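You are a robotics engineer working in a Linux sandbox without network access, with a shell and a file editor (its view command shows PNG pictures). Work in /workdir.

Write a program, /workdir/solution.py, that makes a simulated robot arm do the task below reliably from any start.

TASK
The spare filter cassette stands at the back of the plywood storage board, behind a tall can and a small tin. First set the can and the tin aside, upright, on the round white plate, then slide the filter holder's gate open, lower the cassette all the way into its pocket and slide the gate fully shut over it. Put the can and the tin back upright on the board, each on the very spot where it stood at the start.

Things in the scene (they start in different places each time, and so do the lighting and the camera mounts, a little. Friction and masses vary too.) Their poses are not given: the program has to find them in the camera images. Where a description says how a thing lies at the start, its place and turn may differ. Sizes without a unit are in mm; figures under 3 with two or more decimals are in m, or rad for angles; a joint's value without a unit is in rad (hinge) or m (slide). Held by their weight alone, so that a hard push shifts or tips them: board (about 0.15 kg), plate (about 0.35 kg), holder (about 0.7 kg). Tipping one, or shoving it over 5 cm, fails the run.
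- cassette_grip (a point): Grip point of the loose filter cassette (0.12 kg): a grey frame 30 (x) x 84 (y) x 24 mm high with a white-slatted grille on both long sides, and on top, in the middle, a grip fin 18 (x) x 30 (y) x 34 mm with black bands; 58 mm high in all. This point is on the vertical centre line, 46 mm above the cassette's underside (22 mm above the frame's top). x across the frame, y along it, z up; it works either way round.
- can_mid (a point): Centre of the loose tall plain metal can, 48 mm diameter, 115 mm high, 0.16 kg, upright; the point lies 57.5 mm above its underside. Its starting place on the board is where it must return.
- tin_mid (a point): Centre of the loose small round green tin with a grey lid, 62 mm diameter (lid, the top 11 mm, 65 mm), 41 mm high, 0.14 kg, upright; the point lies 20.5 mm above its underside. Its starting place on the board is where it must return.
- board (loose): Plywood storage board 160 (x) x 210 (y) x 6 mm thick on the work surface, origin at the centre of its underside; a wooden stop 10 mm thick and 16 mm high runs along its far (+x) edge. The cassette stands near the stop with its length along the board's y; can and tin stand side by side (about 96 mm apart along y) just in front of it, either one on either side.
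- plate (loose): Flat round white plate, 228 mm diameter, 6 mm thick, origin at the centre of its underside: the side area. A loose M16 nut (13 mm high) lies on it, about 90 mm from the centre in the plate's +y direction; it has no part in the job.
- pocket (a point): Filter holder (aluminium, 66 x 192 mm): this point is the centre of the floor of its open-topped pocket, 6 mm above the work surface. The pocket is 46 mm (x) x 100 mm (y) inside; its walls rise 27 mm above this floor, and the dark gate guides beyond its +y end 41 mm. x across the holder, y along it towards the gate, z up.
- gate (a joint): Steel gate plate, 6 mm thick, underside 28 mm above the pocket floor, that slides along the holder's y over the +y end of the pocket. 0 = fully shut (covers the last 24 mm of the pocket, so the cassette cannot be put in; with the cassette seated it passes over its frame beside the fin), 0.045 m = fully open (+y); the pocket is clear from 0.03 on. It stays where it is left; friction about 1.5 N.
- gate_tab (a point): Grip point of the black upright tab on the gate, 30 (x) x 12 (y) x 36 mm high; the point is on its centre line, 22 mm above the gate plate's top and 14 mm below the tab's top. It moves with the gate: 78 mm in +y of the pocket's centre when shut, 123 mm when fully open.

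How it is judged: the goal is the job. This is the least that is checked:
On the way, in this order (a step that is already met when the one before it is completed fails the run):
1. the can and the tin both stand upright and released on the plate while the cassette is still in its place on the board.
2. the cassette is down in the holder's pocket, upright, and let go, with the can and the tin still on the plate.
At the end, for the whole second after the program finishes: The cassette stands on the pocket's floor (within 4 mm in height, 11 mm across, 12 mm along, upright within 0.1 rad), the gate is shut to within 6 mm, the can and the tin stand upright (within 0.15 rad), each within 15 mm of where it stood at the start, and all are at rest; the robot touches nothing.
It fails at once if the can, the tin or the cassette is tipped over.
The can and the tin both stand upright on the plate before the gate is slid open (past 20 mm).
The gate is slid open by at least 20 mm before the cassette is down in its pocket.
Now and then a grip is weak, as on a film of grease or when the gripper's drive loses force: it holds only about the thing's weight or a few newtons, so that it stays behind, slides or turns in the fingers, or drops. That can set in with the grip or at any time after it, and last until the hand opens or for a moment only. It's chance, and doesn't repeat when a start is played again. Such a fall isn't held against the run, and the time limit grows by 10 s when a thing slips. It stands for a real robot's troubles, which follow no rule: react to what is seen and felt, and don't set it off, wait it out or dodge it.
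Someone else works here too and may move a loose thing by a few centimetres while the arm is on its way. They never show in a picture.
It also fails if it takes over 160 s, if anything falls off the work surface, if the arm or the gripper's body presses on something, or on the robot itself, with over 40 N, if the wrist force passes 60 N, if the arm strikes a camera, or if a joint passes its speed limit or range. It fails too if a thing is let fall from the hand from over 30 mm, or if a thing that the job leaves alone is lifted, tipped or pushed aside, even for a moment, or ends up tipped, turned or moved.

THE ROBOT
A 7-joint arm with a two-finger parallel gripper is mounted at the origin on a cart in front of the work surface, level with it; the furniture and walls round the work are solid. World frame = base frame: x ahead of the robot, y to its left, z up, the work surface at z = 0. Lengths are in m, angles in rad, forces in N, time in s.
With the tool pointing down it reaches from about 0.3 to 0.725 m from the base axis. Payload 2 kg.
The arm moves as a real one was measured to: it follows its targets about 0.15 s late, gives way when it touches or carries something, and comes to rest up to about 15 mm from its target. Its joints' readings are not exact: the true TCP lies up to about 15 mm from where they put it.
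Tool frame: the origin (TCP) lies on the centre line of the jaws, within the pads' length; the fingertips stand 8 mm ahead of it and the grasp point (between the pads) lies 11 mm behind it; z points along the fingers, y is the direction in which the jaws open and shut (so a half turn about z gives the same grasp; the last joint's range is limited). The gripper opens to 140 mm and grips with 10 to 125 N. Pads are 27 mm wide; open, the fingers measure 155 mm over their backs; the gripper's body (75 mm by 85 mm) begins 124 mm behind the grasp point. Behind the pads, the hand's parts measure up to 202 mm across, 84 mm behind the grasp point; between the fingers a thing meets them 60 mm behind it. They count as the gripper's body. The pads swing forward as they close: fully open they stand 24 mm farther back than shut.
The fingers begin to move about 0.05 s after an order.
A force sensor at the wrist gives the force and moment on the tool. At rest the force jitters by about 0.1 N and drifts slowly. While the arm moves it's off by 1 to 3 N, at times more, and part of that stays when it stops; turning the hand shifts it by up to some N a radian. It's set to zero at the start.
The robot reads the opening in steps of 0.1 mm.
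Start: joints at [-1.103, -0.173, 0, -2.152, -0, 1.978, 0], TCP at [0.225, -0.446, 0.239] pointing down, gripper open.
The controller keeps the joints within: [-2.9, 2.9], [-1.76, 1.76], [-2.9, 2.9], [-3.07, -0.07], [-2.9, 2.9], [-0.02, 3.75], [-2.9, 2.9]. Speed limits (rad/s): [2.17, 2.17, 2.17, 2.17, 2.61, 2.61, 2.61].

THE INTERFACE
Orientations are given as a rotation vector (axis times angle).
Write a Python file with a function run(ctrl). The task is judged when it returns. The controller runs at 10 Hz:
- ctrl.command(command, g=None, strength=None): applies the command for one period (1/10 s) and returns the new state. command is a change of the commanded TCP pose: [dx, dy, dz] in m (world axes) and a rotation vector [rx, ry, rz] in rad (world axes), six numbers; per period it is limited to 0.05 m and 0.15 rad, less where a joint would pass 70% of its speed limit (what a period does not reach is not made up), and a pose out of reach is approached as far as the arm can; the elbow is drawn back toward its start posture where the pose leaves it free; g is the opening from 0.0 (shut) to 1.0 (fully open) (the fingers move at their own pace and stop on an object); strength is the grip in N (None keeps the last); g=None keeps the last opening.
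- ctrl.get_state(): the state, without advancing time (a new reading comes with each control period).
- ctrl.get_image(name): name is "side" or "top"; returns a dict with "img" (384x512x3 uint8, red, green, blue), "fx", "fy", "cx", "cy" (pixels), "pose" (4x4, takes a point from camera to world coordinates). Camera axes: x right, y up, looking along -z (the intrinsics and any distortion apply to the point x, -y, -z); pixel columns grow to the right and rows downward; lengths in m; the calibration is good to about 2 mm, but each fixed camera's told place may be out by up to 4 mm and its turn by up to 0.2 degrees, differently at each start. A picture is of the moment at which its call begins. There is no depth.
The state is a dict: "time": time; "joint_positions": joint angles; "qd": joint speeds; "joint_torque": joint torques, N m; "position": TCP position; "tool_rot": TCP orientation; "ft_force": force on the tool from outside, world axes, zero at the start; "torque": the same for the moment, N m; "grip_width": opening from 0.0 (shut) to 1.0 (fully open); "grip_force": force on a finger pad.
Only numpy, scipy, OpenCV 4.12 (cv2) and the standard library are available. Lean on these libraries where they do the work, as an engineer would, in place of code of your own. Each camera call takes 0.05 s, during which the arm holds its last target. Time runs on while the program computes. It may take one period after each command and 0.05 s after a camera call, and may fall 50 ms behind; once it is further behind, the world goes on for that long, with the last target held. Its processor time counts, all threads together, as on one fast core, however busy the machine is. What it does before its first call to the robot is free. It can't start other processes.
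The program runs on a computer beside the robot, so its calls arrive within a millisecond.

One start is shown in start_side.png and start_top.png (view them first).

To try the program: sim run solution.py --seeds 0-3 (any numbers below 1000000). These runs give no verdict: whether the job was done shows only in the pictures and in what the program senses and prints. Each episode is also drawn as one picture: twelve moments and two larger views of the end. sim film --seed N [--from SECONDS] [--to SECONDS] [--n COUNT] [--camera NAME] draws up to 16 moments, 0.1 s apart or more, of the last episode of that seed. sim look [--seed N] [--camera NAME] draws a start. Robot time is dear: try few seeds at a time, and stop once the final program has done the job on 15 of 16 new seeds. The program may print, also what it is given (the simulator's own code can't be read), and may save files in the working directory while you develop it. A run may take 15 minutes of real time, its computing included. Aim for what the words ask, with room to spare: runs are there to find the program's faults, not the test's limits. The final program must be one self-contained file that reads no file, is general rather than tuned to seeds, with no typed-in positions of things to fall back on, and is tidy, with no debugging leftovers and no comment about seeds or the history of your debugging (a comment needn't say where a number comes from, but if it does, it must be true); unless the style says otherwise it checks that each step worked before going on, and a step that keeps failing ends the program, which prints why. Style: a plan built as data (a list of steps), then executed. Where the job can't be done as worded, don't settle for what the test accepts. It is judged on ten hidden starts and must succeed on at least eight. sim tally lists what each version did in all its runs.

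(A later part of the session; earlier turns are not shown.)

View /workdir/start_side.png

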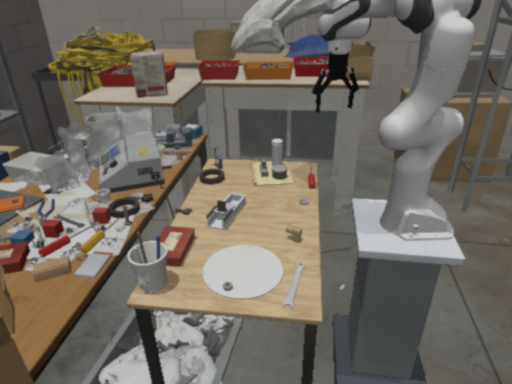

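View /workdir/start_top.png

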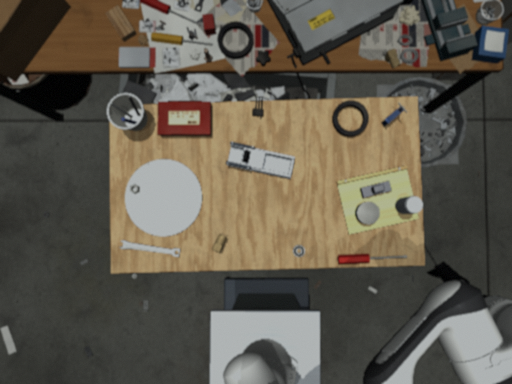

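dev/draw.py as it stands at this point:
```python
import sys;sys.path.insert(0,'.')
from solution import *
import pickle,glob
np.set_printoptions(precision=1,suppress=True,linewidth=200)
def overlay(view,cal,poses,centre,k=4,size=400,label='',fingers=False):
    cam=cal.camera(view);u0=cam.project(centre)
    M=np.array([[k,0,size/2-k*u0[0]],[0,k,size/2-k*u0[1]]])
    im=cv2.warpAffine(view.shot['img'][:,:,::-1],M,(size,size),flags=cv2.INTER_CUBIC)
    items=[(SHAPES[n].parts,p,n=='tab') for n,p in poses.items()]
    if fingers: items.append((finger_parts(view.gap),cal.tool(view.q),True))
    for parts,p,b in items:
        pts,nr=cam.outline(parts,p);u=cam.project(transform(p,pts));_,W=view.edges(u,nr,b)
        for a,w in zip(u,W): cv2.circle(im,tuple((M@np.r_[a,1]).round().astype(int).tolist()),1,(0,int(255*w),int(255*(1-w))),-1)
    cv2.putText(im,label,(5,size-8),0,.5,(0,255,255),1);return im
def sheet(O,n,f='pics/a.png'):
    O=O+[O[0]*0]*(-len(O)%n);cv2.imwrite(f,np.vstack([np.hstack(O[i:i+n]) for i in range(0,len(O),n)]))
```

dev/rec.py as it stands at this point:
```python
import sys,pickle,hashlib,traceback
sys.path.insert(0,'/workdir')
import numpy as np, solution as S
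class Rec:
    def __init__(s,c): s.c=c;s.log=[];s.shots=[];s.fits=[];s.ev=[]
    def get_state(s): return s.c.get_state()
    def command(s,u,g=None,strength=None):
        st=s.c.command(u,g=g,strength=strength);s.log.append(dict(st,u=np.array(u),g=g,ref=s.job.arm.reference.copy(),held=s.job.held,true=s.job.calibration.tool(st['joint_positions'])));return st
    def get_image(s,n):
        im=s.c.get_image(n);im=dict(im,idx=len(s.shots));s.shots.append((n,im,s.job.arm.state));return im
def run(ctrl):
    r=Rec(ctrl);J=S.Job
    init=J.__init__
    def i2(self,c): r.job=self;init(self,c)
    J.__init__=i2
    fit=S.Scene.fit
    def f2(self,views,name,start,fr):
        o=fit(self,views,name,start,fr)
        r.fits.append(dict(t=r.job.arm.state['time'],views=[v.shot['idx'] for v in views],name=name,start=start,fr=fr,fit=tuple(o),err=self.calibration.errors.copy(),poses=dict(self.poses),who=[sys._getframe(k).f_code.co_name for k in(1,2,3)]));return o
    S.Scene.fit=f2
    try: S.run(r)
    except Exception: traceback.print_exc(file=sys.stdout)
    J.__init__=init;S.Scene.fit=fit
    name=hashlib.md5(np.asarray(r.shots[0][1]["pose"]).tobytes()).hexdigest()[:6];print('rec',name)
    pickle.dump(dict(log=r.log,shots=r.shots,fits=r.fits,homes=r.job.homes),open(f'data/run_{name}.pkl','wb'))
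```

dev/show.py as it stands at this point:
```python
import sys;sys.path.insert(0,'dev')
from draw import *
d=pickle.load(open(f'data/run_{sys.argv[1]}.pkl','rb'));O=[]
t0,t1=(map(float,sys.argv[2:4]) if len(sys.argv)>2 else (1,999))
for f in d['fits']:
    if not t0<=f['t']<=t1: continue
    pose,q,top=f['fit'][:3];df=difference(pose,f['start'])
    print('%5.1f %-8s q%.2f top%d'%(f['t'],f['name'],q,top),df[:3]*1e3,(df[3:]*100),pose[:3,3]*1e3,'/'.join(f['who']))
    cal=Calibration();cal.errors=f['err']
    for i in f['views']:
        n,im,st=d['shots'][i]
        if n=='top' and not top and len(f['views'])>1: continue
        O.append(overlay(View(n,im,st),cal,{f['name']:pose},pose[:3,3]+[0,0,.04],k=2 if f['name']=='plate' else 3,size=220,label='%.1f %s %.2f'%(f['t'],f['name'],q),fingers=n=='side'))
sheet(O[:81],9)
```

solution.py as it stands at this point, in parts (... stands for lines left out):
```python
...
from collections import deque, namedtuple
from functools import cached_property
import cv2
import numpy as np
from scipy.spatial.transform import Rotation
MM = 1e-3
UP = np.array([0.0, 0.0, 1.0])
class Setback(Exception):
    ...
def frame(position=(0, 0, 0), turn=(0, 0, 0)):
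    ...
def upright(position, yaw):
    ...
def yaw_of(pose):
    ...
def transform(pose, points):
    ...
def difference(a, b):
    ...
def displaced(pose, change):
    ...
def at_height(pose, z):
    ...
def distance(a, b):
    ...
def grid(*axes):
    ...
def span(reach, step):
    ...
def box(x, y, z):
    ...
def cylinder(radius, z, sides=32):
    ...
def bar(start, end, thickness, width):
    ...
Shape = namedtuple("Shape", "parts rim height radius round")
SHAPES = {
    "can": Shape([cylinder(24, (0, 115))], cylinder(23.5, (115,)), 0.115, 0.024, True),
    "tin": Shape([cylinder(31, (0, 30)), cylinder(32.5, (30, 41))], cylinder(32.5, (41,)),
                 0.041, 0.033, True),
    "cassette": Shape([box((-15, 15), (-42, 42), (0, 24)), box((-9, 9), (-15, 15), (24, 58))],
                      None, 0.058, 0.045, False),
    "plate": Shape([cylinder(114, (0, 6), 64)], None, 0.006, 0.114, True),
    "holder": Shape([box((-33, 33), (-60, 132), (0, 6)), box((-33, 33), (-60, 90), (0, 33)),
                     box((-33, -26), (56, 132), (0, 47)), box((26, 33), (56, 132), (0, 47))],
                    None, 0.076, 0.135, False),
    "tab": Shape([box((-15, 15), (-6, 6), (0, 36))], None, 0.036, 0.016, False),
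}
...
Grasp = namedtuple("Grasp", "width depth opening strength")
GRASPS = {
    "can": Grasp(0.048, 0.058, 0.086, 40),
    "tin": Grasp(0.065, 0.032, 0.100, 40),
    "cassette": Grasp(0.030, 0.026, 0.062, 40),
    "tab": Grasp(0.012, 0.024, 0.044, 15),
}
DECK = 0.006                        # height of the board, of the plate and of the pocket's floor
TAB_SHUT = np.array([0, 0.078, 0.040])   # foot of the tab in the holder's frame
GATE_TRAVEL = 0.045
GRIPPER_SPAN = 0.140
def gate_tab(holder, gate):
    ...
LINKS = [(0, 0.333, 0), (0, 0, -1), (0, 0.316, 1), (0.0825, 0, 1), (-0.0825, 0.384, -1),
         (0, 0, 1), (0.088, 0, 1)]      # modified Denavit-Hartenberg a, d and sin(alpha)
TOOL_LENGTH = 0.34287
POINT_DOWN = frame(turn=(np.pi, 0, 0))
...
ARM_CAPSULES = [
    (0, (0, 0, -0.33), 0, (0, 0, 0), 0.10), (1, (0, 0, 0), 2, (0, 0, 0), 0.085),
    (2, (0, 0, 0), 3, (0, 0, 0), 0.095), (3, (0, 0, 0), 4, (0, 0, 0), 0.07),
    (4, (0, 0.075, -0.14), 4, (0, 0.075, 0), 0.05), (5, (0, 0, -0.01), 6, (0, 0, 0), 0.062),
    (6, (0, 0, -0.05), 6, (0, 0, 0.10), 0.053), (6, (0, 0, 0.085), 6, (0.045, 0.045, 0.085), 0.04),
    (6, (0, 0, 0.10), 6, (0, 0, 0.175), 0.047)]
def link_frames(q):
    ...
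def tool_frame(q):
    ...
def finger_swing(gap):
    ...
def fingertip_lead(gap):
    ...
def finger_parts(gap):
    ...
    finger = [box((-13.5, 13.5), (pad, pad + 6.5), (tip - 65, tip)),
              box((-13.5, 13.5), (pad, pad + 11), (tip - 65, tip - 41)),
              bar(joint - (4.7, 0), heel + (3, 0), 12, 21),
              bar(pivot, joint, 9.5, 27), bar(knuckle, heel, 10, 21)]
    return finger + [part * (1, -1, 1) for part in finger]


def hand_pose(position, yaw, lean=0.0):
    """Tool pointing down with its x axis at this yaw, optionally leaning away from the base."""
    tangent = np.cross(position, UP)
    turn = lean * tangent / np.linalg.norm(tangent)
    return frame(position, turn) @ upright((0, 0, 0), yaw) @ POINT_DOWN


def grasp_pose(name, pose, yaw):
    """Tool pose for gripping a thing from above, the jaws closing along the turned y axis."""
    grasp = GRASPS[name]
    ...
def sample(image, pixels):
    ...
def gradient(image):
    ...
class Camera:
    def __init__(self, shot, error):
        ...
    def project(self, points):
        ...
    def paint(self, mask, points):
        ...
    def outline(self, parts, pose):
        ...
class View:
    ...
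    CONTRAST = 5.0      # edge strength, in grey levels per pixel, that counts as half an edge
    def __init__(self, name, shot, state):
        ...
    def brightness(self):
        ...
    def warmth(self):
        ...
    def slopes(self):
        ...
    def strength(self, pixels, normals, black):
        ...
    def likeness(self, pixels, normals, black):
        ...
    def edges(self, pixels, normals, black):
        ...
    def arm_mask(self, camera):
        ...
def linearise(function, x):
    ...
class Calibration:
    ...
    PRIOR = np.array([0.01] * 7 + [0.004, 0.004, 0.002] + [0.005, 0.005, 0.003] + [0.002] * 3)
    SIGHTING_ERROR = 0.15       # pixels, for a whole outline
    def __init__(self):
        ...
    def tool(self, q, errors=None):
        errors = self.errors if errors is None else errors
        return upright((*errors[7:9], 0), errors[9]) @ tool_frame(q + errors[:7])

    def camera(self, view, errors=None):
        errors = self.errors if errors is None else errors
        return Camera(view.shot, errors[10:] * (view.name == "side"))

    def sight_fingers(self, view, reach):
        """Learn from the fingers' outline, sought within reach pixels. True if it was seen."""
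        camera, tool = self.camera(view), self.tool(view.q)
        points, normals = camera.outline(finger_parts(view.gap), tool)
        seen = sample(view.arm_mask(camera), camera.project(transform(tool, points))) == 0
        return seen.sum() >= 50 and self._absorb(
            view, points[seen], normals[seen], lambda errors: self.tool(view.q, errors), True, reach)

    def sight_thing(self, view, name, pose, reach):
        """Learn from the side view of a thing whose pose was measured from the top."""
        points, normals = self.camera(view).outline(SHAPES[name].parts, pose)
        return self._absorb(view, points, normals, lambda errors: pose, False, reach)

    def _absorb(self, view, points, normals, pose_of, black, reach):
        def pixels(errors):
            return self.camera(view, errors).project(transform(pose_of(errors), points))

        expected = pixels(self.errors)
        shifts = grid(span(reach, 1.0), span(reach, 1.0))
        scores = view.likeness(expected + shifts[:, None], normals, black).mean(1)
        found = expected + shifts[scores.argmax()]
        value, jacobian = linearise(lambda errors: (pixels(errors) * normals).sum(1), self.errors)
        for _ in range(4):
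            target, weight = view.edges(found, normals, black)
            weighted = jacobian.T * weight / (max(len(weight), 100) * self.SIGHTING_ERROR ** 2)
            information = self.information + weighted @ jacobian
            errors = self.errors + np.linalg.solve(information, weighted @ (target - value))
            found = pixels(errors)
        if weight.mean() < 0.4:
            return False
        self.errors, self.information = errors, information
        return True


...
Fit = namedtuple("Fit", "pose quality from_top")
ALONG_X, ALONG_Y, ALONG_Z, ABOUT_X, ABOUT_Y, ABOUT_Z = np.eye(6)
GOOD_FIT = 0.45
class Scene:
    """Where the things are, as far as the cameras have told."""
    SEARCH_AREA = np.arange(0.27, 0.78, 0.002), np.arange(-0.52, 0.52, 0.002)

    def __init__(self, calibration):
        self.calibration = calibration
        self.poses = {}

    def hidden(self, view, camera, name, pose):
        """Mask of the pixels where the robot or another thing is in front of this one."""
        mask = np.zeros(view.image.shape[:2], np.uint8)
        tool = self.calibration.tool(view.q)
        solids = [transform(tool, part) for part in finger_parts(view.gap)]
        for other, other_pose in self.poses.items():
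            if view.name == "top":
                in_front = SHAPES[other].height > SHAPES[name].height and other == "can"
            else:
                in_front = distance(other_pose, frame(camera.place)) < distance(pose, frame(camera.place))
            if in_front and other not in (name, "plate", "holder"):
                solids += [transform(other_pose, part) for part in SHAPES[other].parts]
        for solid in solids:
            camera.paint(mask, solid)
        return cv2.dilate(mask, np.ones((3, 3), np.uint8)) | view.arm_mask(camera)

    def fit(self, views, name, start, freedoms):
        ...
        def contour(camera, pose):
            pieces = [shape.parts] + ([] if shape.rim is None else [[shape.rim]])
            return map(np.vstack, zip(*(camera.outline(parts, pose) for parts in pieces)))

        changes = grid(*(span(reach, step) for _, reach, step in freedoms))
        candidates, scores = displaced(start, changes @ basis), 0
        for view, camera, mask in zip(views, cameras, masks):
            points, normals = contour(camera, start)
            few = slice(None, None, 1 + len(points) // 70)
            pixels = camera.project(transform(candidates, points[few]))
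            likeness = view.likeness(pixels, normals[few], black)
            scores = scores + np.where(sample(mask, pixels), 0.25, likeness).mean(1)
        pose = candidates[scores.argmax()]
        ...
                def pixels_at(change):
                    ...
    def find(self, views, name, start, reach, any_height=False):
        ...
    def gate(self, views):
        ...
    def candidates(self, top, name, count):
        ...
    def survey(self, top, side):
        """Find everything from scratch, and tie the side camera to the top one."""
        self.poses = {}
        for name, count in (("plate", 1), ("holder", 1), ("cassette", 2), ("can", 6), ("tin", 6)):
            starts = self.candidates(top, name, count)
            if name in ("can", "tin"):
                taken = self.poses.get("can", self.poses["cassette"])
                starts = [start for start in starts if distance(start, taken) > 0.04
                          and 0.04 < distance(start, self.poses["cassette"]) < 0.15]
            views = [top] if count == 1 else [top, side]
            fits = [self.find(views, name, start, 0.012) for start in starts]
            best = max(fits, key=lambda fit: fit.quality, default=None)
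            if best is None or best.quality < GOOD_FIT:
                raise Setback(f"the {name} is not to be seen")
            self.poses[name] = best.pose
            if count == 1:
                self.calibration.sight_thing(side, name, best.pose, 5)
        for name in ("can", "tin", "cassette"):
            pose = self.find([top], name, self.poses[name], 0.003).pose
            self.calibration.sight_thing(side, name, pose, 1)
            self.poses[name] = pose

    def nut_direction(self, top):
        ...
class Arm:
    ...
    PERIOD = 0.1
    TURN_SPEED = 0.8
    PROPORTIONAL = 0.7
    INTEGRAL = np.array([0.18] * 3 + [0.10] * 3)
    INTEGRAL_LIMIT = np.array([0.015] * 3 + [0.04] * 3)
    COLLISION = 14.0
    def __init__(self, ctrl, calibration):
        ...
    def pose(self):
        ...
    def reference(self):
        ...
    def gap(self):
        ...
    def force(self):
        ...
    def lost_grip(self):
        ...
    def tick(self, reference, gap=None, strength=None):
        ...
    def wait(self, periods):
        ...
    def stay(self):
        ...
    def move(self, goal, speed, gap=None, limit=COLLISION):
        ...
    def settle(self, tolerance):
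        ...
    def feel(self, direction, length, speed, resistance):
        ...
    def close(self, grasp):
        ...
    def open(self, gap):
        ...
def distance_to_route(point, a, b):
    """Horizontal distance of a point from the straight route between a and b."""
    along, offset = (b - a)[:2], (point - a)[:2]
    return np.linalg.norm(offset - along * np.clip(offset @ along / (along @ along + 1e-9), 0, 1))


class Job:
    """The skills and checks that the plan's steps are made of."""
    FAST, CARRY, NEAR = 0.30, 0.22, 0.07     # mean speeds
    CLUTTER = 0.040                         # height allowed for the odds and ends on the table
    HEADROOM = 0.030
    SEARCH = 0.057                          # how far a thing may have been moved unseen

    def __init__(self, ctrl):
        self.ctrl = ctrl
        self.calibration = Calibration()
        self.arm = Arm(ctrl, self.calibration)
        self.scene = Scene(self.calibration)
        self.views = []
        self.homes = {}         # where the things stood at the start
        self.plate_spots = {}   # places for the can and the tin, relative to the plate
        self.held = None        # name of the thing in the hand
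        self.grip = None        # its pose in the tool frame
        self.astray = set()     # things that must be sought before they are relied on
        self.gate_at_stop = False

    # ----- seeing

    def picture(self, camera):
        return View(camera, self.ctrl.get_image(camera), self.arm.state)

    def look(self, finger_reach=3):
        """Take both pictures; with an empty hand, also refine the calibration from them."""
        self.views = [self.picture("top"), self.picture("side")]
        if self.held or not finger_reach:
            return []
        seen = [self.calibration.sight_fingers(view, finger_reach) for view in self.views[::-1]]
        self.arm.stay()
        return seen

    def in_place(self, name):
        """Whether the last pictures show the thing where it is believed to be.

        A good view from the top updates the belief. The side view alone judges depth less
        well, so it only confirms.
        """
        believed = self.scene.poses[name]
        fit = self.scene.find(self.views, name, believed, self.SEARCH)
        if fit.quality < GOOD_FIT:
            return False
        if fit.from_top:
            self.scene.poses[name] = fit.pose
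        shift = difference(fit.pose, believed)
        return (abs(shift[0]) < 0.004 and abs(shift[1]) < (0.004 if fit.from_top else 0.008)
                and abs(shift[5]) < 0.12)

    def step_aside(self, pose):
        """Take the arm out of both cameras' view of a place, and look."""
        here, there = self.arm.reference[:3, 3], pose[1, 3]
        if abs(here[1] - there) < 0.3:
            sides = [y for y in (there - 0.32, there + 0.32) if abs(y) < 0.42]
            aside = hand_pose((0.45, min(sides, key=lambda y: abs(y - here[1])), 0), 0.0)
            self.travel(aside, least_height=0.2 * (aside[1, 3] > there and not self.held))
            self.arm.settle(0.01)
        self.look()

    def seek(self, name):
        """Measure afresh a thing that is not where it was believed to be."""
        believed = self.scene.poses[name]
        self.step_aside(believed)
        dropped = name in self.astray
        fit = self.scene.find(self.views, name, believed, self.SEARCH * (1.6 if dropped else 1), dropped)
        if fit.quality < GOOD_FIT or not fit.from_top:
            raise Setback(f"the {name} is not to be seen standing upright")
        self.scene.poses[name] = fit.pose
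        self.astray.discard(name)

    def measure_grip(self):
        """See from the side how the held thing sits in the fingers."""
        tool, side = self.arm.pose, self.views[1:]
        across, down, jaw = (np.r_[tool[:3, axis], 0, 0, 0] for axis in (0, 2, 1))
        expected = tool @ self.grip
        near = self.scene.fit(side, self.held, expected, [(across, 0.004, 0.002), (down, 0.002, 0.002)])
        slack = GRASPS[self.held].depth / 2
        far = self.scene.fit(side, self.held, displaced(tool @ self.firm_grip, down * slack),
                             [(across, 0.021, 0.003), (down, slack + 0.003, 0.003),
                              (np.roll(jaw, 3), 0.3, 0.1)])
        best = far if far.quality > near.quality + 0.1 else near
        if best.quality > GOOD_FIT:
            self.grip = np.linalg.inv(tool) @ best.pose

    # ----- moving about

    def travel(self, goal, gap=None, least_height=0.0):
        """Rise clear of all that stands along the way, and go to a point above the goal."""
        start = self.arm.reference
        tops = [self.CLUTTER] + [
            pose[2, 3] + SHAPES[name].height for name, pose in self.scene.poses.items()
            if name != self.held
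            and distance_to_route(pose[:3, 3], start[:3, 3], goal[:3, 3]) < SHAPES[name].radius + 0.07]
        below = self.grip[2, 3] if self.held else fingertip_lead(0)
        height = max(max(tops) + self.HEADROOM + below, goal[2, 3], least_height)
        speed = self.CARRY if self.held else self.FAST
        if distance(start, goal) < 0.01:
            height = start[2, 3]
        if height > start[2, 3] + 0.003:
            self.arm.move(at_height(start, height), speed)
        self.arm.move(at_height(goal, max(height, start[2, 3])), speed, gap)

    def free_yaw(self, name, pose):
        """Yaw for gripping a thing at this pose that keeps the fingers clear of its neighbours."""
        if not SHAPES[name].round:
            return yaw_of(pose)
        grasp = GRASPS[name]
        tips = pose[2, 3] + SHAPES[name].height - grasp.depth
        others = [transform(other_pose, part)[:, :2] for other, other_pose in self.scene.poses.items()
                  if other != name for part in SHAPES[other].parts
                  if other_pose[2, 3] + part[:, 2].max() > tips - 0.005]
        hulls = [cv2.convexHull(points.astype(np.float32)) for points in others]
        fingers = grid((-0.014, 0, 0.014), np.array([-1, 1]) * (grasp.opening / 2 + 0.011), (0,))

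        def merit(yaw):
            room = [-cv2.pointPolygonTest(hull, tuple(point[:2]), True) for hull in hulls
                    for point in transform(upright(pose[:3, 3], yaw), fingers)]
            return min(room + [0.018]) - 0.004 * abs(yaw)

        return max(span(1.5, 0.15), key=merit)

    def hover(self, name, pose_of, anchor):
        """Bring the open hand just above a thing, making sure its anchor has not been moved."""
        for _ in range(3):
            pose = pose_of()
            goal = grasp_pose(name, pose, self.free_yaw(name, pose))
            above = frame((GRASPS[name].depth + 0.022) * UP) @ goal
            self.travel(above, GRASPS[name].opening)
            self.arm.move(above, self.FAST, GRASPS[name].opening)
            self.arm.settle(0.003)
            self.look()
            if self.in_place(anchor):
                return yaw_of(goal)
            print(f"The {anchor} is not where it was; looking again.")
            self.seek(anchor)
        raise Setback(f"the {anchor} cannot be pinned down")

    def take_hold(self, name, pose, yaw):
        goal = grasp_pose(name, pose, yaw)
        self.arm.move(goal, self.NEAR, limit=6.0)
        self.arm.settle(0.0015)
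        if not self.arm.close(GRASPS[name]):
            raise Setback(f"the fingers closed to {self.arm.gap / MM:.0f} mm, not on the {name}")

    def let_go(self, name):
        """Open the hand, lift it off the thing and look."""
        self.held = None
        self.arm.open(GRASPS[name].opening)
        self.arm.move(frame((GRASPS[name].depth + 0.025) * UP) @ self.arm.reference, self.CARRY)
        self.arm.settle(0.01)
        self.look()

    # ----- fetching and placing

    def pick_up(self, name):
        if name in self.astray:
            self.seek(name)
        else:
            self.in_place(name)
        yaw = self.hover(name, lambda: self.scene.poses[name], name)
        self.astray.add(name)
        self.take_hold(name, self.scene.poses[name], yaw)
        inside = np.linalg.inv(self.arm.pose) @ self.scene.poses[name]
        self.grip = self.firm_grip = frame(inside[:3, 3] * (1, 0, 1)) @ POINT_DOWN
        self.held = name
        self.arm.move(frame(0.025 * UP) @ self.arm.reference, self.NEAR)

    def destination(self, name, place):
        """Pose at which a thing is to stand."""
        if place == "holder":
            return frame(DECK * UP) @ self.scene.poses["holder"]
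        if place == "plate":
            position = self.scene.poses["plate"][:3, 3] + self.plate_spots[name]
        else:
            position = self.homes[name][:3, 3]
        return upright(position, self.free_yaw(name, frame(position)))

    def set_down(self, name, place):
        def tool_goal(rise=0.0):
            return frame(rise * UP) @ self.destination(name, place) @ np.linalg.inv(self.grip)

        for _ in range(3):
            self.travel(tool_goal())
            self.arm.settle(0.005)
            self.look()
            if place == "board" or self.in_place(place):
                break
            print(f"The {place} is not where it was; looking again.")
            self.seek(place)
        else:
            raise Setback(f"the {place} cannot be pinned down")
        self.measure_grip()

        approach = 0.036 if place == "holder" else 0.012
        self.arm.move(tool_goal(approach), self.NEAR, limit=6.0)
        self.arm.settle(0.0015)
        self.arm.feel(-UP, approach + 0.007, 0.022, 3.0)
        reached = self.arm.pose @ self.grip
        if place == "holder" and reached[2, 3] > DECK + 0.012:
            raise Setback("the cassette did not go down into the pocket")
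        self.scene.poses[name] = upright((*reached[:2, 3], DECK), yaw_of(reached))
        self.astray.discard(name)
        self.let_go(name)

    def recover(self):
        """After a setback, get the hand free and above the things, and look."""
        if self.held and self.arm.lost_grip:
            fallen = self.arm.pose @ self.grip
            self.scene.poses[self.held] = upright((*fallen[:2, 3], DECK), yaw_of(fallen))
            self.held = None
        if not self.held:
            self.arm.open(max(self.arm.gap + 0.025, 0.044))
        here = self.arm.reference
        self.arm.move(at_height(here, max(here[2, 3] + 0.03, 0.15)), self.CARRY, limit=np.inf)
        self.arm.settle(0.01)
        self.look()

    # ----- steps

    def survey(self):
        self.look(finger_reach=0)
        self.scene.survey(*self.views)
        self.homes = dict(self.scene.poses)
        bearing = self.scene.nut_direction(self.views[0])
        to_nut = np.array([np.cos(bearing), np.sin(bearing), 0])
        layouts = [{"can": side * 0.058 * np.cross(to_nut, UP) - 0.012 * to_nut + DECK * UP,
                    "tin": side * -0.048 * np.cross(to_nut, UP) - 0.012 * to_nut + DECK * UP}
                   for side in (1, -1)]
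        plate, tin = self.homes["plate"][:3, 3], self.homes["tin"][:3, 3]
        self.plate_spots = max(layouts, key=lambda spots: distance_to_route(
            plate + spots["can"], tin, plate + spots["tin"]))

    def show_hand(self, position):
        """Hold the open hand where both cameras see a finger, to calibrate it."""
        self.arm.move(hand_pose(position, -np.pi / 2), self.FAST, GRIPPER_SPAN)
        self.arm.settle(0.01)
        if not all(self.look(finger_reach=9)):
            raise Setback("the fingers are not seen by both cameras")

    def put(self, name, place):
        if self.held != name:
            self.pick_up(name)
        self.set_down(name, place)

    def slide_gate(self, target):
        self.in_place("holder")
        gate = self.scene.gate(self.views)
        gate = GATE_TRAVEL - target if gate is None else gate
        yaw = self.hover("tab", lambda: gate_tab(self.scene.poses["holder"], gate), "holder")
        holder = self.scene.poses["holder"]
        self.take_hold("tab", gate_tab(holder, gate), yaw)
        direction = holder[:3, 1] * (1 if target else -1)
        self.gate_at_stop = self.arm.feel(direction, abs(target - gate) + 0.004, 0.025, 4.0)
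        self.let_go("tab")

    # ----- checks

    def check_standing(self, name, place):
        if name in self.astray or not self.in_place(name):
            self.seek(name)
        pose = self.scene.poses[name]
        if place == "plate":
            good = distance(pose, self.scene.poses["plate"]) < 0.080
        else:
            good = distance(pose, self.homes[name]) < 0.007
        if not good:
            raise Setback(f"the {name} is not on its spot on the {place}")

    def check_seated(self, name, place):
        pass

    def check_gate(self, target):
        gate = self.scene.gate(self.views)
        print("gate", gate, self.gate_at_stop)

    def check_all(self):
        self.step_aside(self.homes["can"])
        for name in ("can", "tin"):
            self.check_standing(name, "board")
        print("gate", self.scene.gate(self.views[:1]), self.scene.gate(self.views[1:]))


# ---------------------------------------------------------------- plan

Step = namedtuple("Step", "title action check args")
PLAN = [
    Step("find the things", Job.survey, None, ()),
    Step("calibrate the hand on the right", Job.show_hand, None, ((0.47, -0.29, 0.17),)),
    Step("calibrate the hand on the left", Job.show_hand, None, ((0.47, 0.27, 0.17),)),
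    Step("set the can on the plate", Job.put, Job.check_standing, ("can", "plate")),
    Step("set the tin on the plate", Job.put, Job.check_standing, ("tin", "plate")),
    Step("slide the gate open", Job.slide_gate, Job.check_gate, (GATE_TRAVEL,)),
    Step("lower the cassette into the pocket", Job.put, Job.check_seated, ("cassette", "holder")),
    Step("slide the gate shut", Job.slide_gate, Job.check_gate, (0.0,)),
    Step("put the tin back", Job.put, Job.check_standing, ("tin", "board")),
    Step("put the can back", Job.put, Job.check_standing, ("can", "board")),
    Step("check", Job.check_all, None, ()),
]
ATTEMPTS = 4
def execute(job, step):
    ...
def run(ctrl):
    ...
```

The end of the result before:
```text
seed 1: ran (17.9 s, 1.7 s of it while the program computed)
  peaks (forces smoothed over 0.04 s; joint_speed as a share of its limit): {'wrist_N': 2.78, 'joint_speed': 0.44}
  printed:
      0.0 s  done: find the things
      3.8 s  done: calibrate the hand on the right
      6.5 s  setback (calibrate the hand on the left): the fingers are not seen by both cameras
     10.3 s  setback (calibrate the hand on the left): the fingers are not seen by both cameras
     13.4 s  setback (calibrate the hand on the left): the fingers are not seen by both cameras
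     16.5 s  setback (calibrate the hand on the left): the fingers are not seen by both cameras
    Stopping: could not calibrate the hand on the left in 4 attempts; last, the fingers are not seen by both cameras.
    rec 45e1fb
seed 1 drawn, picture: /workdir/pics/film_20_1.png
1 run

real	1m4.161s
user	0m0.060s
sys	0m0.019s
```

```bash
cd /workdir; cat > dev/t7.py <<'E'
import sys;sys.path.insert(0,'dev')
from draw import *
d=pickle.load(open(f'data/run_{sys.argv[1]}.pkl','rb'));V=[View(*s) for s in d['shots']]
cal=Calibration();sc=Scene(cal);sc.survey(*V[:2]);O=[]
for v in (V[3],V[2],V[5],V[4]):
    ok=cal.sight_fingers(v,9);cam=cal.camera(v);T=cal.tool(v.q);p,n=cam.outline(finger_parts(v.gap),T);u=cam.project(transform(T,p));seen=sample(v.arm_mask(cam),u)==0
    print(ok,seen.sum(),v.edges(u,n,True)[1][seen].mean(),cal.errors*1e3)
    O.append(overlay(v,cal,{},T[:3,3]+[0,0,.05],fingers=True))
sheet(O,4)
E
python3 dev/t7.py 45e1fb
```

View /workdir/pics/a.png

```text
True 265 0.774771168544293 [ 0.4  3.5  0.3 -7.1 -0.9 -4.1 -1.2 -1.8  0.8  0.  -2.3  4.7  0.7  1.4  0.5  0.4]
True 71 0.6958044912579819 [ 5.8 -1.1  6.  -8.1  1.6 -6.9 -4.1 -3.8  3.1  0.2 -2.5  4.2  0.4  1.2  1.5  1.6]
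True 358 0.7193846719288967 [ 4.5 -0.7  4.8 -7.5  0.5 -8.5 -6.7 -2.8  4.3  0.2 -2.6  4.1  0.2  1.1  1.4  1.6]
False 49 0.7340693043354966 [ 4.5 -0.7  4.8 -7.5  0.5 -8.5 -6.7 -2.8  4.3  0.2 -2.6  4.1  0.2  1.1  1.4  1.6]
```

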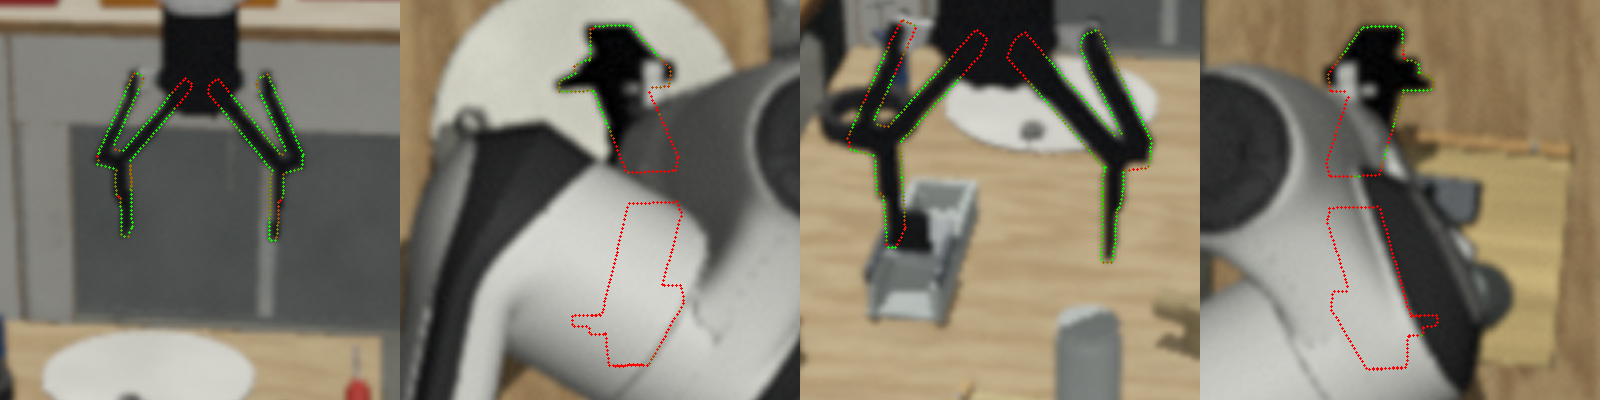

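```bash
cd /workdir; python3 - <<'E'
s=open('solution.py').read()
def rep(a,b):
    global s
    assert s.count(a)==1,(s.count(a),a); s=s.replace(a,b)
rep('''    def sight_fingers(self, view, reach):
        """Learn from the fingers' outline, sought within reach pixels. True if it was seen."""''','''    def sight_fingers(self, view):
        """Learn from the fingers' outline. True if it was seen."""''')
rep('''seen.sum() >= 50 and self._absorb(
            view, points[seen], normals[seen], lambda errors: self.tool(view.q, errors), True, reach)''','''seen.sum() >= 40 and self._absorb(
            view, points[seen], normals[seen], lambda errors: self.tool(view.q, errors), True)''')
rep("name, pose, reach):\n        \"\"\"Learn from the side","name, pose):\n        \"\"\"Learn from the side")
rep("lambda errors: pose, False, reach)","lambda errors: pose, False)")
rep("pose_of, black, reach):","pose_of, black):")
rep('''        expected = pixels(self.errors)
        shifts =''','''        expected = pixels(self.errors)
        value, jacobian = linearise(lambda errors: (pixels(errors) * normals).sum(1), self.errors)
        variances = (jacobian * np.linalg.solve(self.information, jacobian.T).T).sum(1)
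        reach = min(1 + 3 * np.sqrt(variances.max()), 10)
        shifts =''')
rep('''scores.argmax()]
        value, jacobian = linearise(lambda errors: (pixels(errors) * normals).sum(1), self.errors)
''','''scores.argmax()]
''')
rep("best.pose, 5)","best.pose)");rep("name, pose, 1)","name, pose)")
rep('''    def look(self, finger_reach=3):
        """Take both pictures; with an empty hand, also refine the calibration from them."""
        self.views = [self.picture("top"), self.picture("side")]
        if self.held or not finger_reach:
            return []
        seen = [self.calibration.sight_fingers(view, finger_reach) for view in self.views[::-1]]
        self.arm.stay()
        return seen
''','''    def look(self):
        self.views = [View(camera, self.ctrl.get_image(camera), self.arm.state)
                      for camera in ("top", "side")]

    def sight_fingers(self):
        """Refine the calibration from the last pictures. True if both showed the fingers."""
        seen = [self.calibration.sight_fingers(view) for view in self.views[::-1]]
        self.arm.stay()
        return all(seen)
''')
rep('''    def picture(self, camera):
        return View(camera, self.ctrl.get_image(camera), self.arm.state)

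''','')
rep("self.look(finger_reach=0)","self.look()")
rep('''            self.look()
            if self.in_place(anchor):''','''            self.look()
            self.sight_fingers()
            if self.in_place(anchor):''')
rep('''    def show_hand(self, position):
        """Hold the open hand where both cameras see a finger, to calibrate it."""
        self.arm.move(hand_pose(position, -np.pi / 2), self.FAST, GRIPPER_SPAN)
        self.arm.settle(0.01)
        if not all(self.look(finger_reach=9)):
            raise Setback("the fingers are not seen by both cameras")
''','''    def show_hand(self, side):
        """Hold the open hand, above everything, where both cameras see a finger."""
        for x, y in ((0.44, 0.29), (0.40, 0.32), (0.48, 0.33)):
            self.arm.move(hand_pose((x, side * y, 0.17), -np.pi / 2), self.FAST, GRIPPER_SPAN)
            self.arm.settle(0.01)
            self.look()
            if self.sight_fingers():
                return
        raise Setback("the fingers are not seen by both cameras")
''')
rep("((0.47, -0.29, 0.17),)","(-1,)");rep("((0.47, 0.27, 0.17),)","(1,)")
rep('''def hand_pose(position, yaw, lean=0.0):
    """Tool pointing down with its x axis at this yaw, optionally leaning away from the base."""
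    tangent = np.cross(position, UP)
    turn = lean * tangent / np.linalg.norm(tangent)
    return frame(position, turn) @ upright((0, 0, 0), yaw) @ POINT_DOWN''','''def hand_pose(position, yaw):
    """Tool pointing down with its x axis at this yaw."""
    return upright(position, yaw) @ POINT_DOWN''')
open('solution.py','w').write(s)
E
time sim run dev/rec.py --seeds 1; python3 dev/show.py 45e1fb
```

View /workdir/pics/a.png

```text
seed 1: ran (79.02 s, 2.72 s of it while the program computed)
  peaks (forces smoothed over 0.04 s; joint_speed as a share of its limit): {'wrist_N': 7.14, 'joint_speed': 0.5}
  printed:
      0.0 s  done: find the things
      2.9 s  done: calibrate the hand on the right
      5.6 s  done: calibrate the hand on the left
     22.8 s  done: set the can on the plate
     40.8 s  done: set the tin on the plate
    gate 0.05494599000826657 False
     49.8 s  done: slide the gate open
    The holder is not where it was; looking again.
     66.6 s  setback (lower the cassette into the pocket): the cassette did not go down into the pocket
     70.5 s  setback (lower the cassette into the pocket): the cassette did not go down into the pocket
     74.2 s  setback (lower the cassette into the pocket): the cassette did not go down into the pocket
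     77.7 s  setback (lower the cassette into the pocket): the cassette did not go down into the pocket
    Stopping: could not lower the cassette into the pocket in 4 attempts; last, the cassette did not go down into the pocket.
    rec 45e1fb
seed 1 drawn, picture: /workdir/pics/film_21_1.png
1 run
  5.6 can      q0.76 top0 [-0.3  2.   0. ] [0. 0. 0.] [412.1 268.9   6. ] find/in_place/pick_up
  8.6 can      q0.60 top0 [-0.4  4.6  0. ] [0. 0. 0.] [412.  271.5   6. ] find/in_place/hover
 15.8 plate    q0.86 top0 [ 0.5 -0.3  0. ] [0. 0. 0.] [ 525.8 -319.1    0. ] find/in_place/set_down
 15.8 can      q0.33 top0 [ 5.6 -0.1  0.9] [0. 0. 0.] [ 589.  -335.1  105.6] measure_grip/set_down/put
 15.8 can      q0.32 top0 [ -1.9   0.1 -14.1] [ 0.1 10.2  0.1] [ 581.6 -334.7   61.6] measure_grip/set_down/put
 20.5 can      q0.37 top0 [3.1 0.3 0. ] [0. 0. 0.] [ 586.2 -331.     6. ] find/in_place/check_standing
 22.8 can      q0.53 top1 [3.6 1.1 0. ] [0. 0. 0.] [ 586.8 -330.2    6. ] find/seek/check_standing
 22.8 tin      q0.65 top1 [0.  0.3 0. ] [0. 0. 0.] [425.6 360.7   6. ] find/in_place/pick_up
 26.1 tin      q0.59 top0 [ 0.4 -0.8  0. ] [0. 0. 0.] [426.  359.9   6. ] find/in_place/hover
 33.6 plate    q0.84 top0 [ 0.1 -0.1  0. ] [0. 0. 0.] [ 525.4 -318.9    0. ] find/in_place/set_down
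 33.6 tin      q0.17 top0 [ 7.  -0.1  0.2] [0. 0. 0.] [ 482.6 -329.6  103.8] measure_grip/set_down/put
 33.6 tin      q0.29 top0 [  7.4  -0.1 -18.7] [0.  1.3 0. ] [ 483.  -329.6   68.9] measure_grip/set_down/put
 38.2 tin      q0.47 top0 [ 0.6 17.8  0. ] [0. 0. 0.] [ 479.4 -305.6    6. ] find/in_place/check_standing
 40.8 tin      q0.66 top1 [3.4 1.5 0. ] [0. 0. 0.] [ 482.2 -321.9    6. ] find/seek/check_standing
 40.8 holder   q0.77 top0 [-0.5 -0.2  0. ] [ 0.   0.  -0.4] [589.7 -23.1   0. ] find/in_place/slide_gate
 40.8 tab      q0.60 top1 [  0.7 -22.8   0. ] [0. 0. 0.] [587.4  54.8  40. ] gate/slide_gate/execute
 43.4 holder   q0.81 top0 [0.3 0.5 0. ] [ 0.   0.  -0.8] [590.5 -22.3   0. ] find/in_place/hover
 49.8 tab      q0.66 top0 [-3.8 32.3  0. ] [0. 0. 0.] [582.9 109.9  40. ] gate/check_gate/execute
 49.8 cassette q0.79 top0 [-0.2 -1.1  0. ] [0.  0.  0.8] [483.3 308.4   6. ] find/in_place/pick_up
 52.6 cassette q0.70 top0 [-0.1  1.2  0. ] [0. 0. 3.] [483.4 310.8   6. ] find/in_place/hover
 59.0 holder   q0.62 top0 [-4.  55.3  0. ] [0.  0.  1.2] [586.2  32.5   0. ] find/in_place/set_down
 61.3 holder   q0.82 top1 [-4.6 47.7  0. ] [0.  0.  0.5] [585.6  24.9   0. ] find/seek/set_down
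 64.0 holder   q0.78 top0 [ 0.9 -0.2  0. ] [0.  0.  0.1] [586.5  24.6   0. ] find/in_place/set_down
 64.0 cassette q0.74 top0 [3.5 0.2 1.9] [0. 0. 0.] [589.   28.6 107.4] measure_grip/set_down/put
 64.0 cassette q0.77 top0 [ 4.5  0.3 15.1] [  0.8 -18.6   0.1] [590.1  28.7 107.6] measure_grip/set_down/put
 68.3 holder   q0.79 top0 [ 0.9 -0.5  0. ] [0.  0.  0.1] [586.5  24.4   0. ] find/in_place/set_down
 68.3 cassette q0.72 top0 [ 0.2  0.  -1. ] [0. 0. 0.] [584.4  25.6 111.2] measure_grip/set_down/put
 68.3 cassette q0.77 top0 [ 5.4  0.1 13.8] [  0.9 -23.   -0.1] [586.1  25.7 111.1] measure_grip/set_down/put
 71.8 holder   q0.79 top0 [ 0.8 -0.5  0. ] [ 0.  0. -0.] [586.4  24.3   0. ] find/in_place/set_down
 71.8 cassette q0.73 top0 [0.5 0.  0.4] [0. 0. 0.] [583.   26.1 110.8] measure_grip/set_down/put
 71.8 cassette q0.75 top0 [ 5.8  0.1 14. ] [  0.9 -22.6  -0.1] [584.7  26.2 110.5] measure_grip/set_down/put
 75.5 holder   q0.78 top0 [ 0.8 -0.6  0. ] [ 0.   0.  -0.1] [586.4  24.3   0. ] find/in_place/set_down
 75.5 cassette q0.73 top0 [-0.  -0.  -0.1] [0. 0. 0.] [582.5  25.8 110.7] measure_grip/set_down/put
 75.5 cassette q0.80 top0 [ 5.6  0.2 14.1] [  0.9 -20.8  -0.1] [584.   25.8 110.7] measure_grip/set_down/put

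real	3m31.868s
user	0m0.053s
sys	0m0.012s
```

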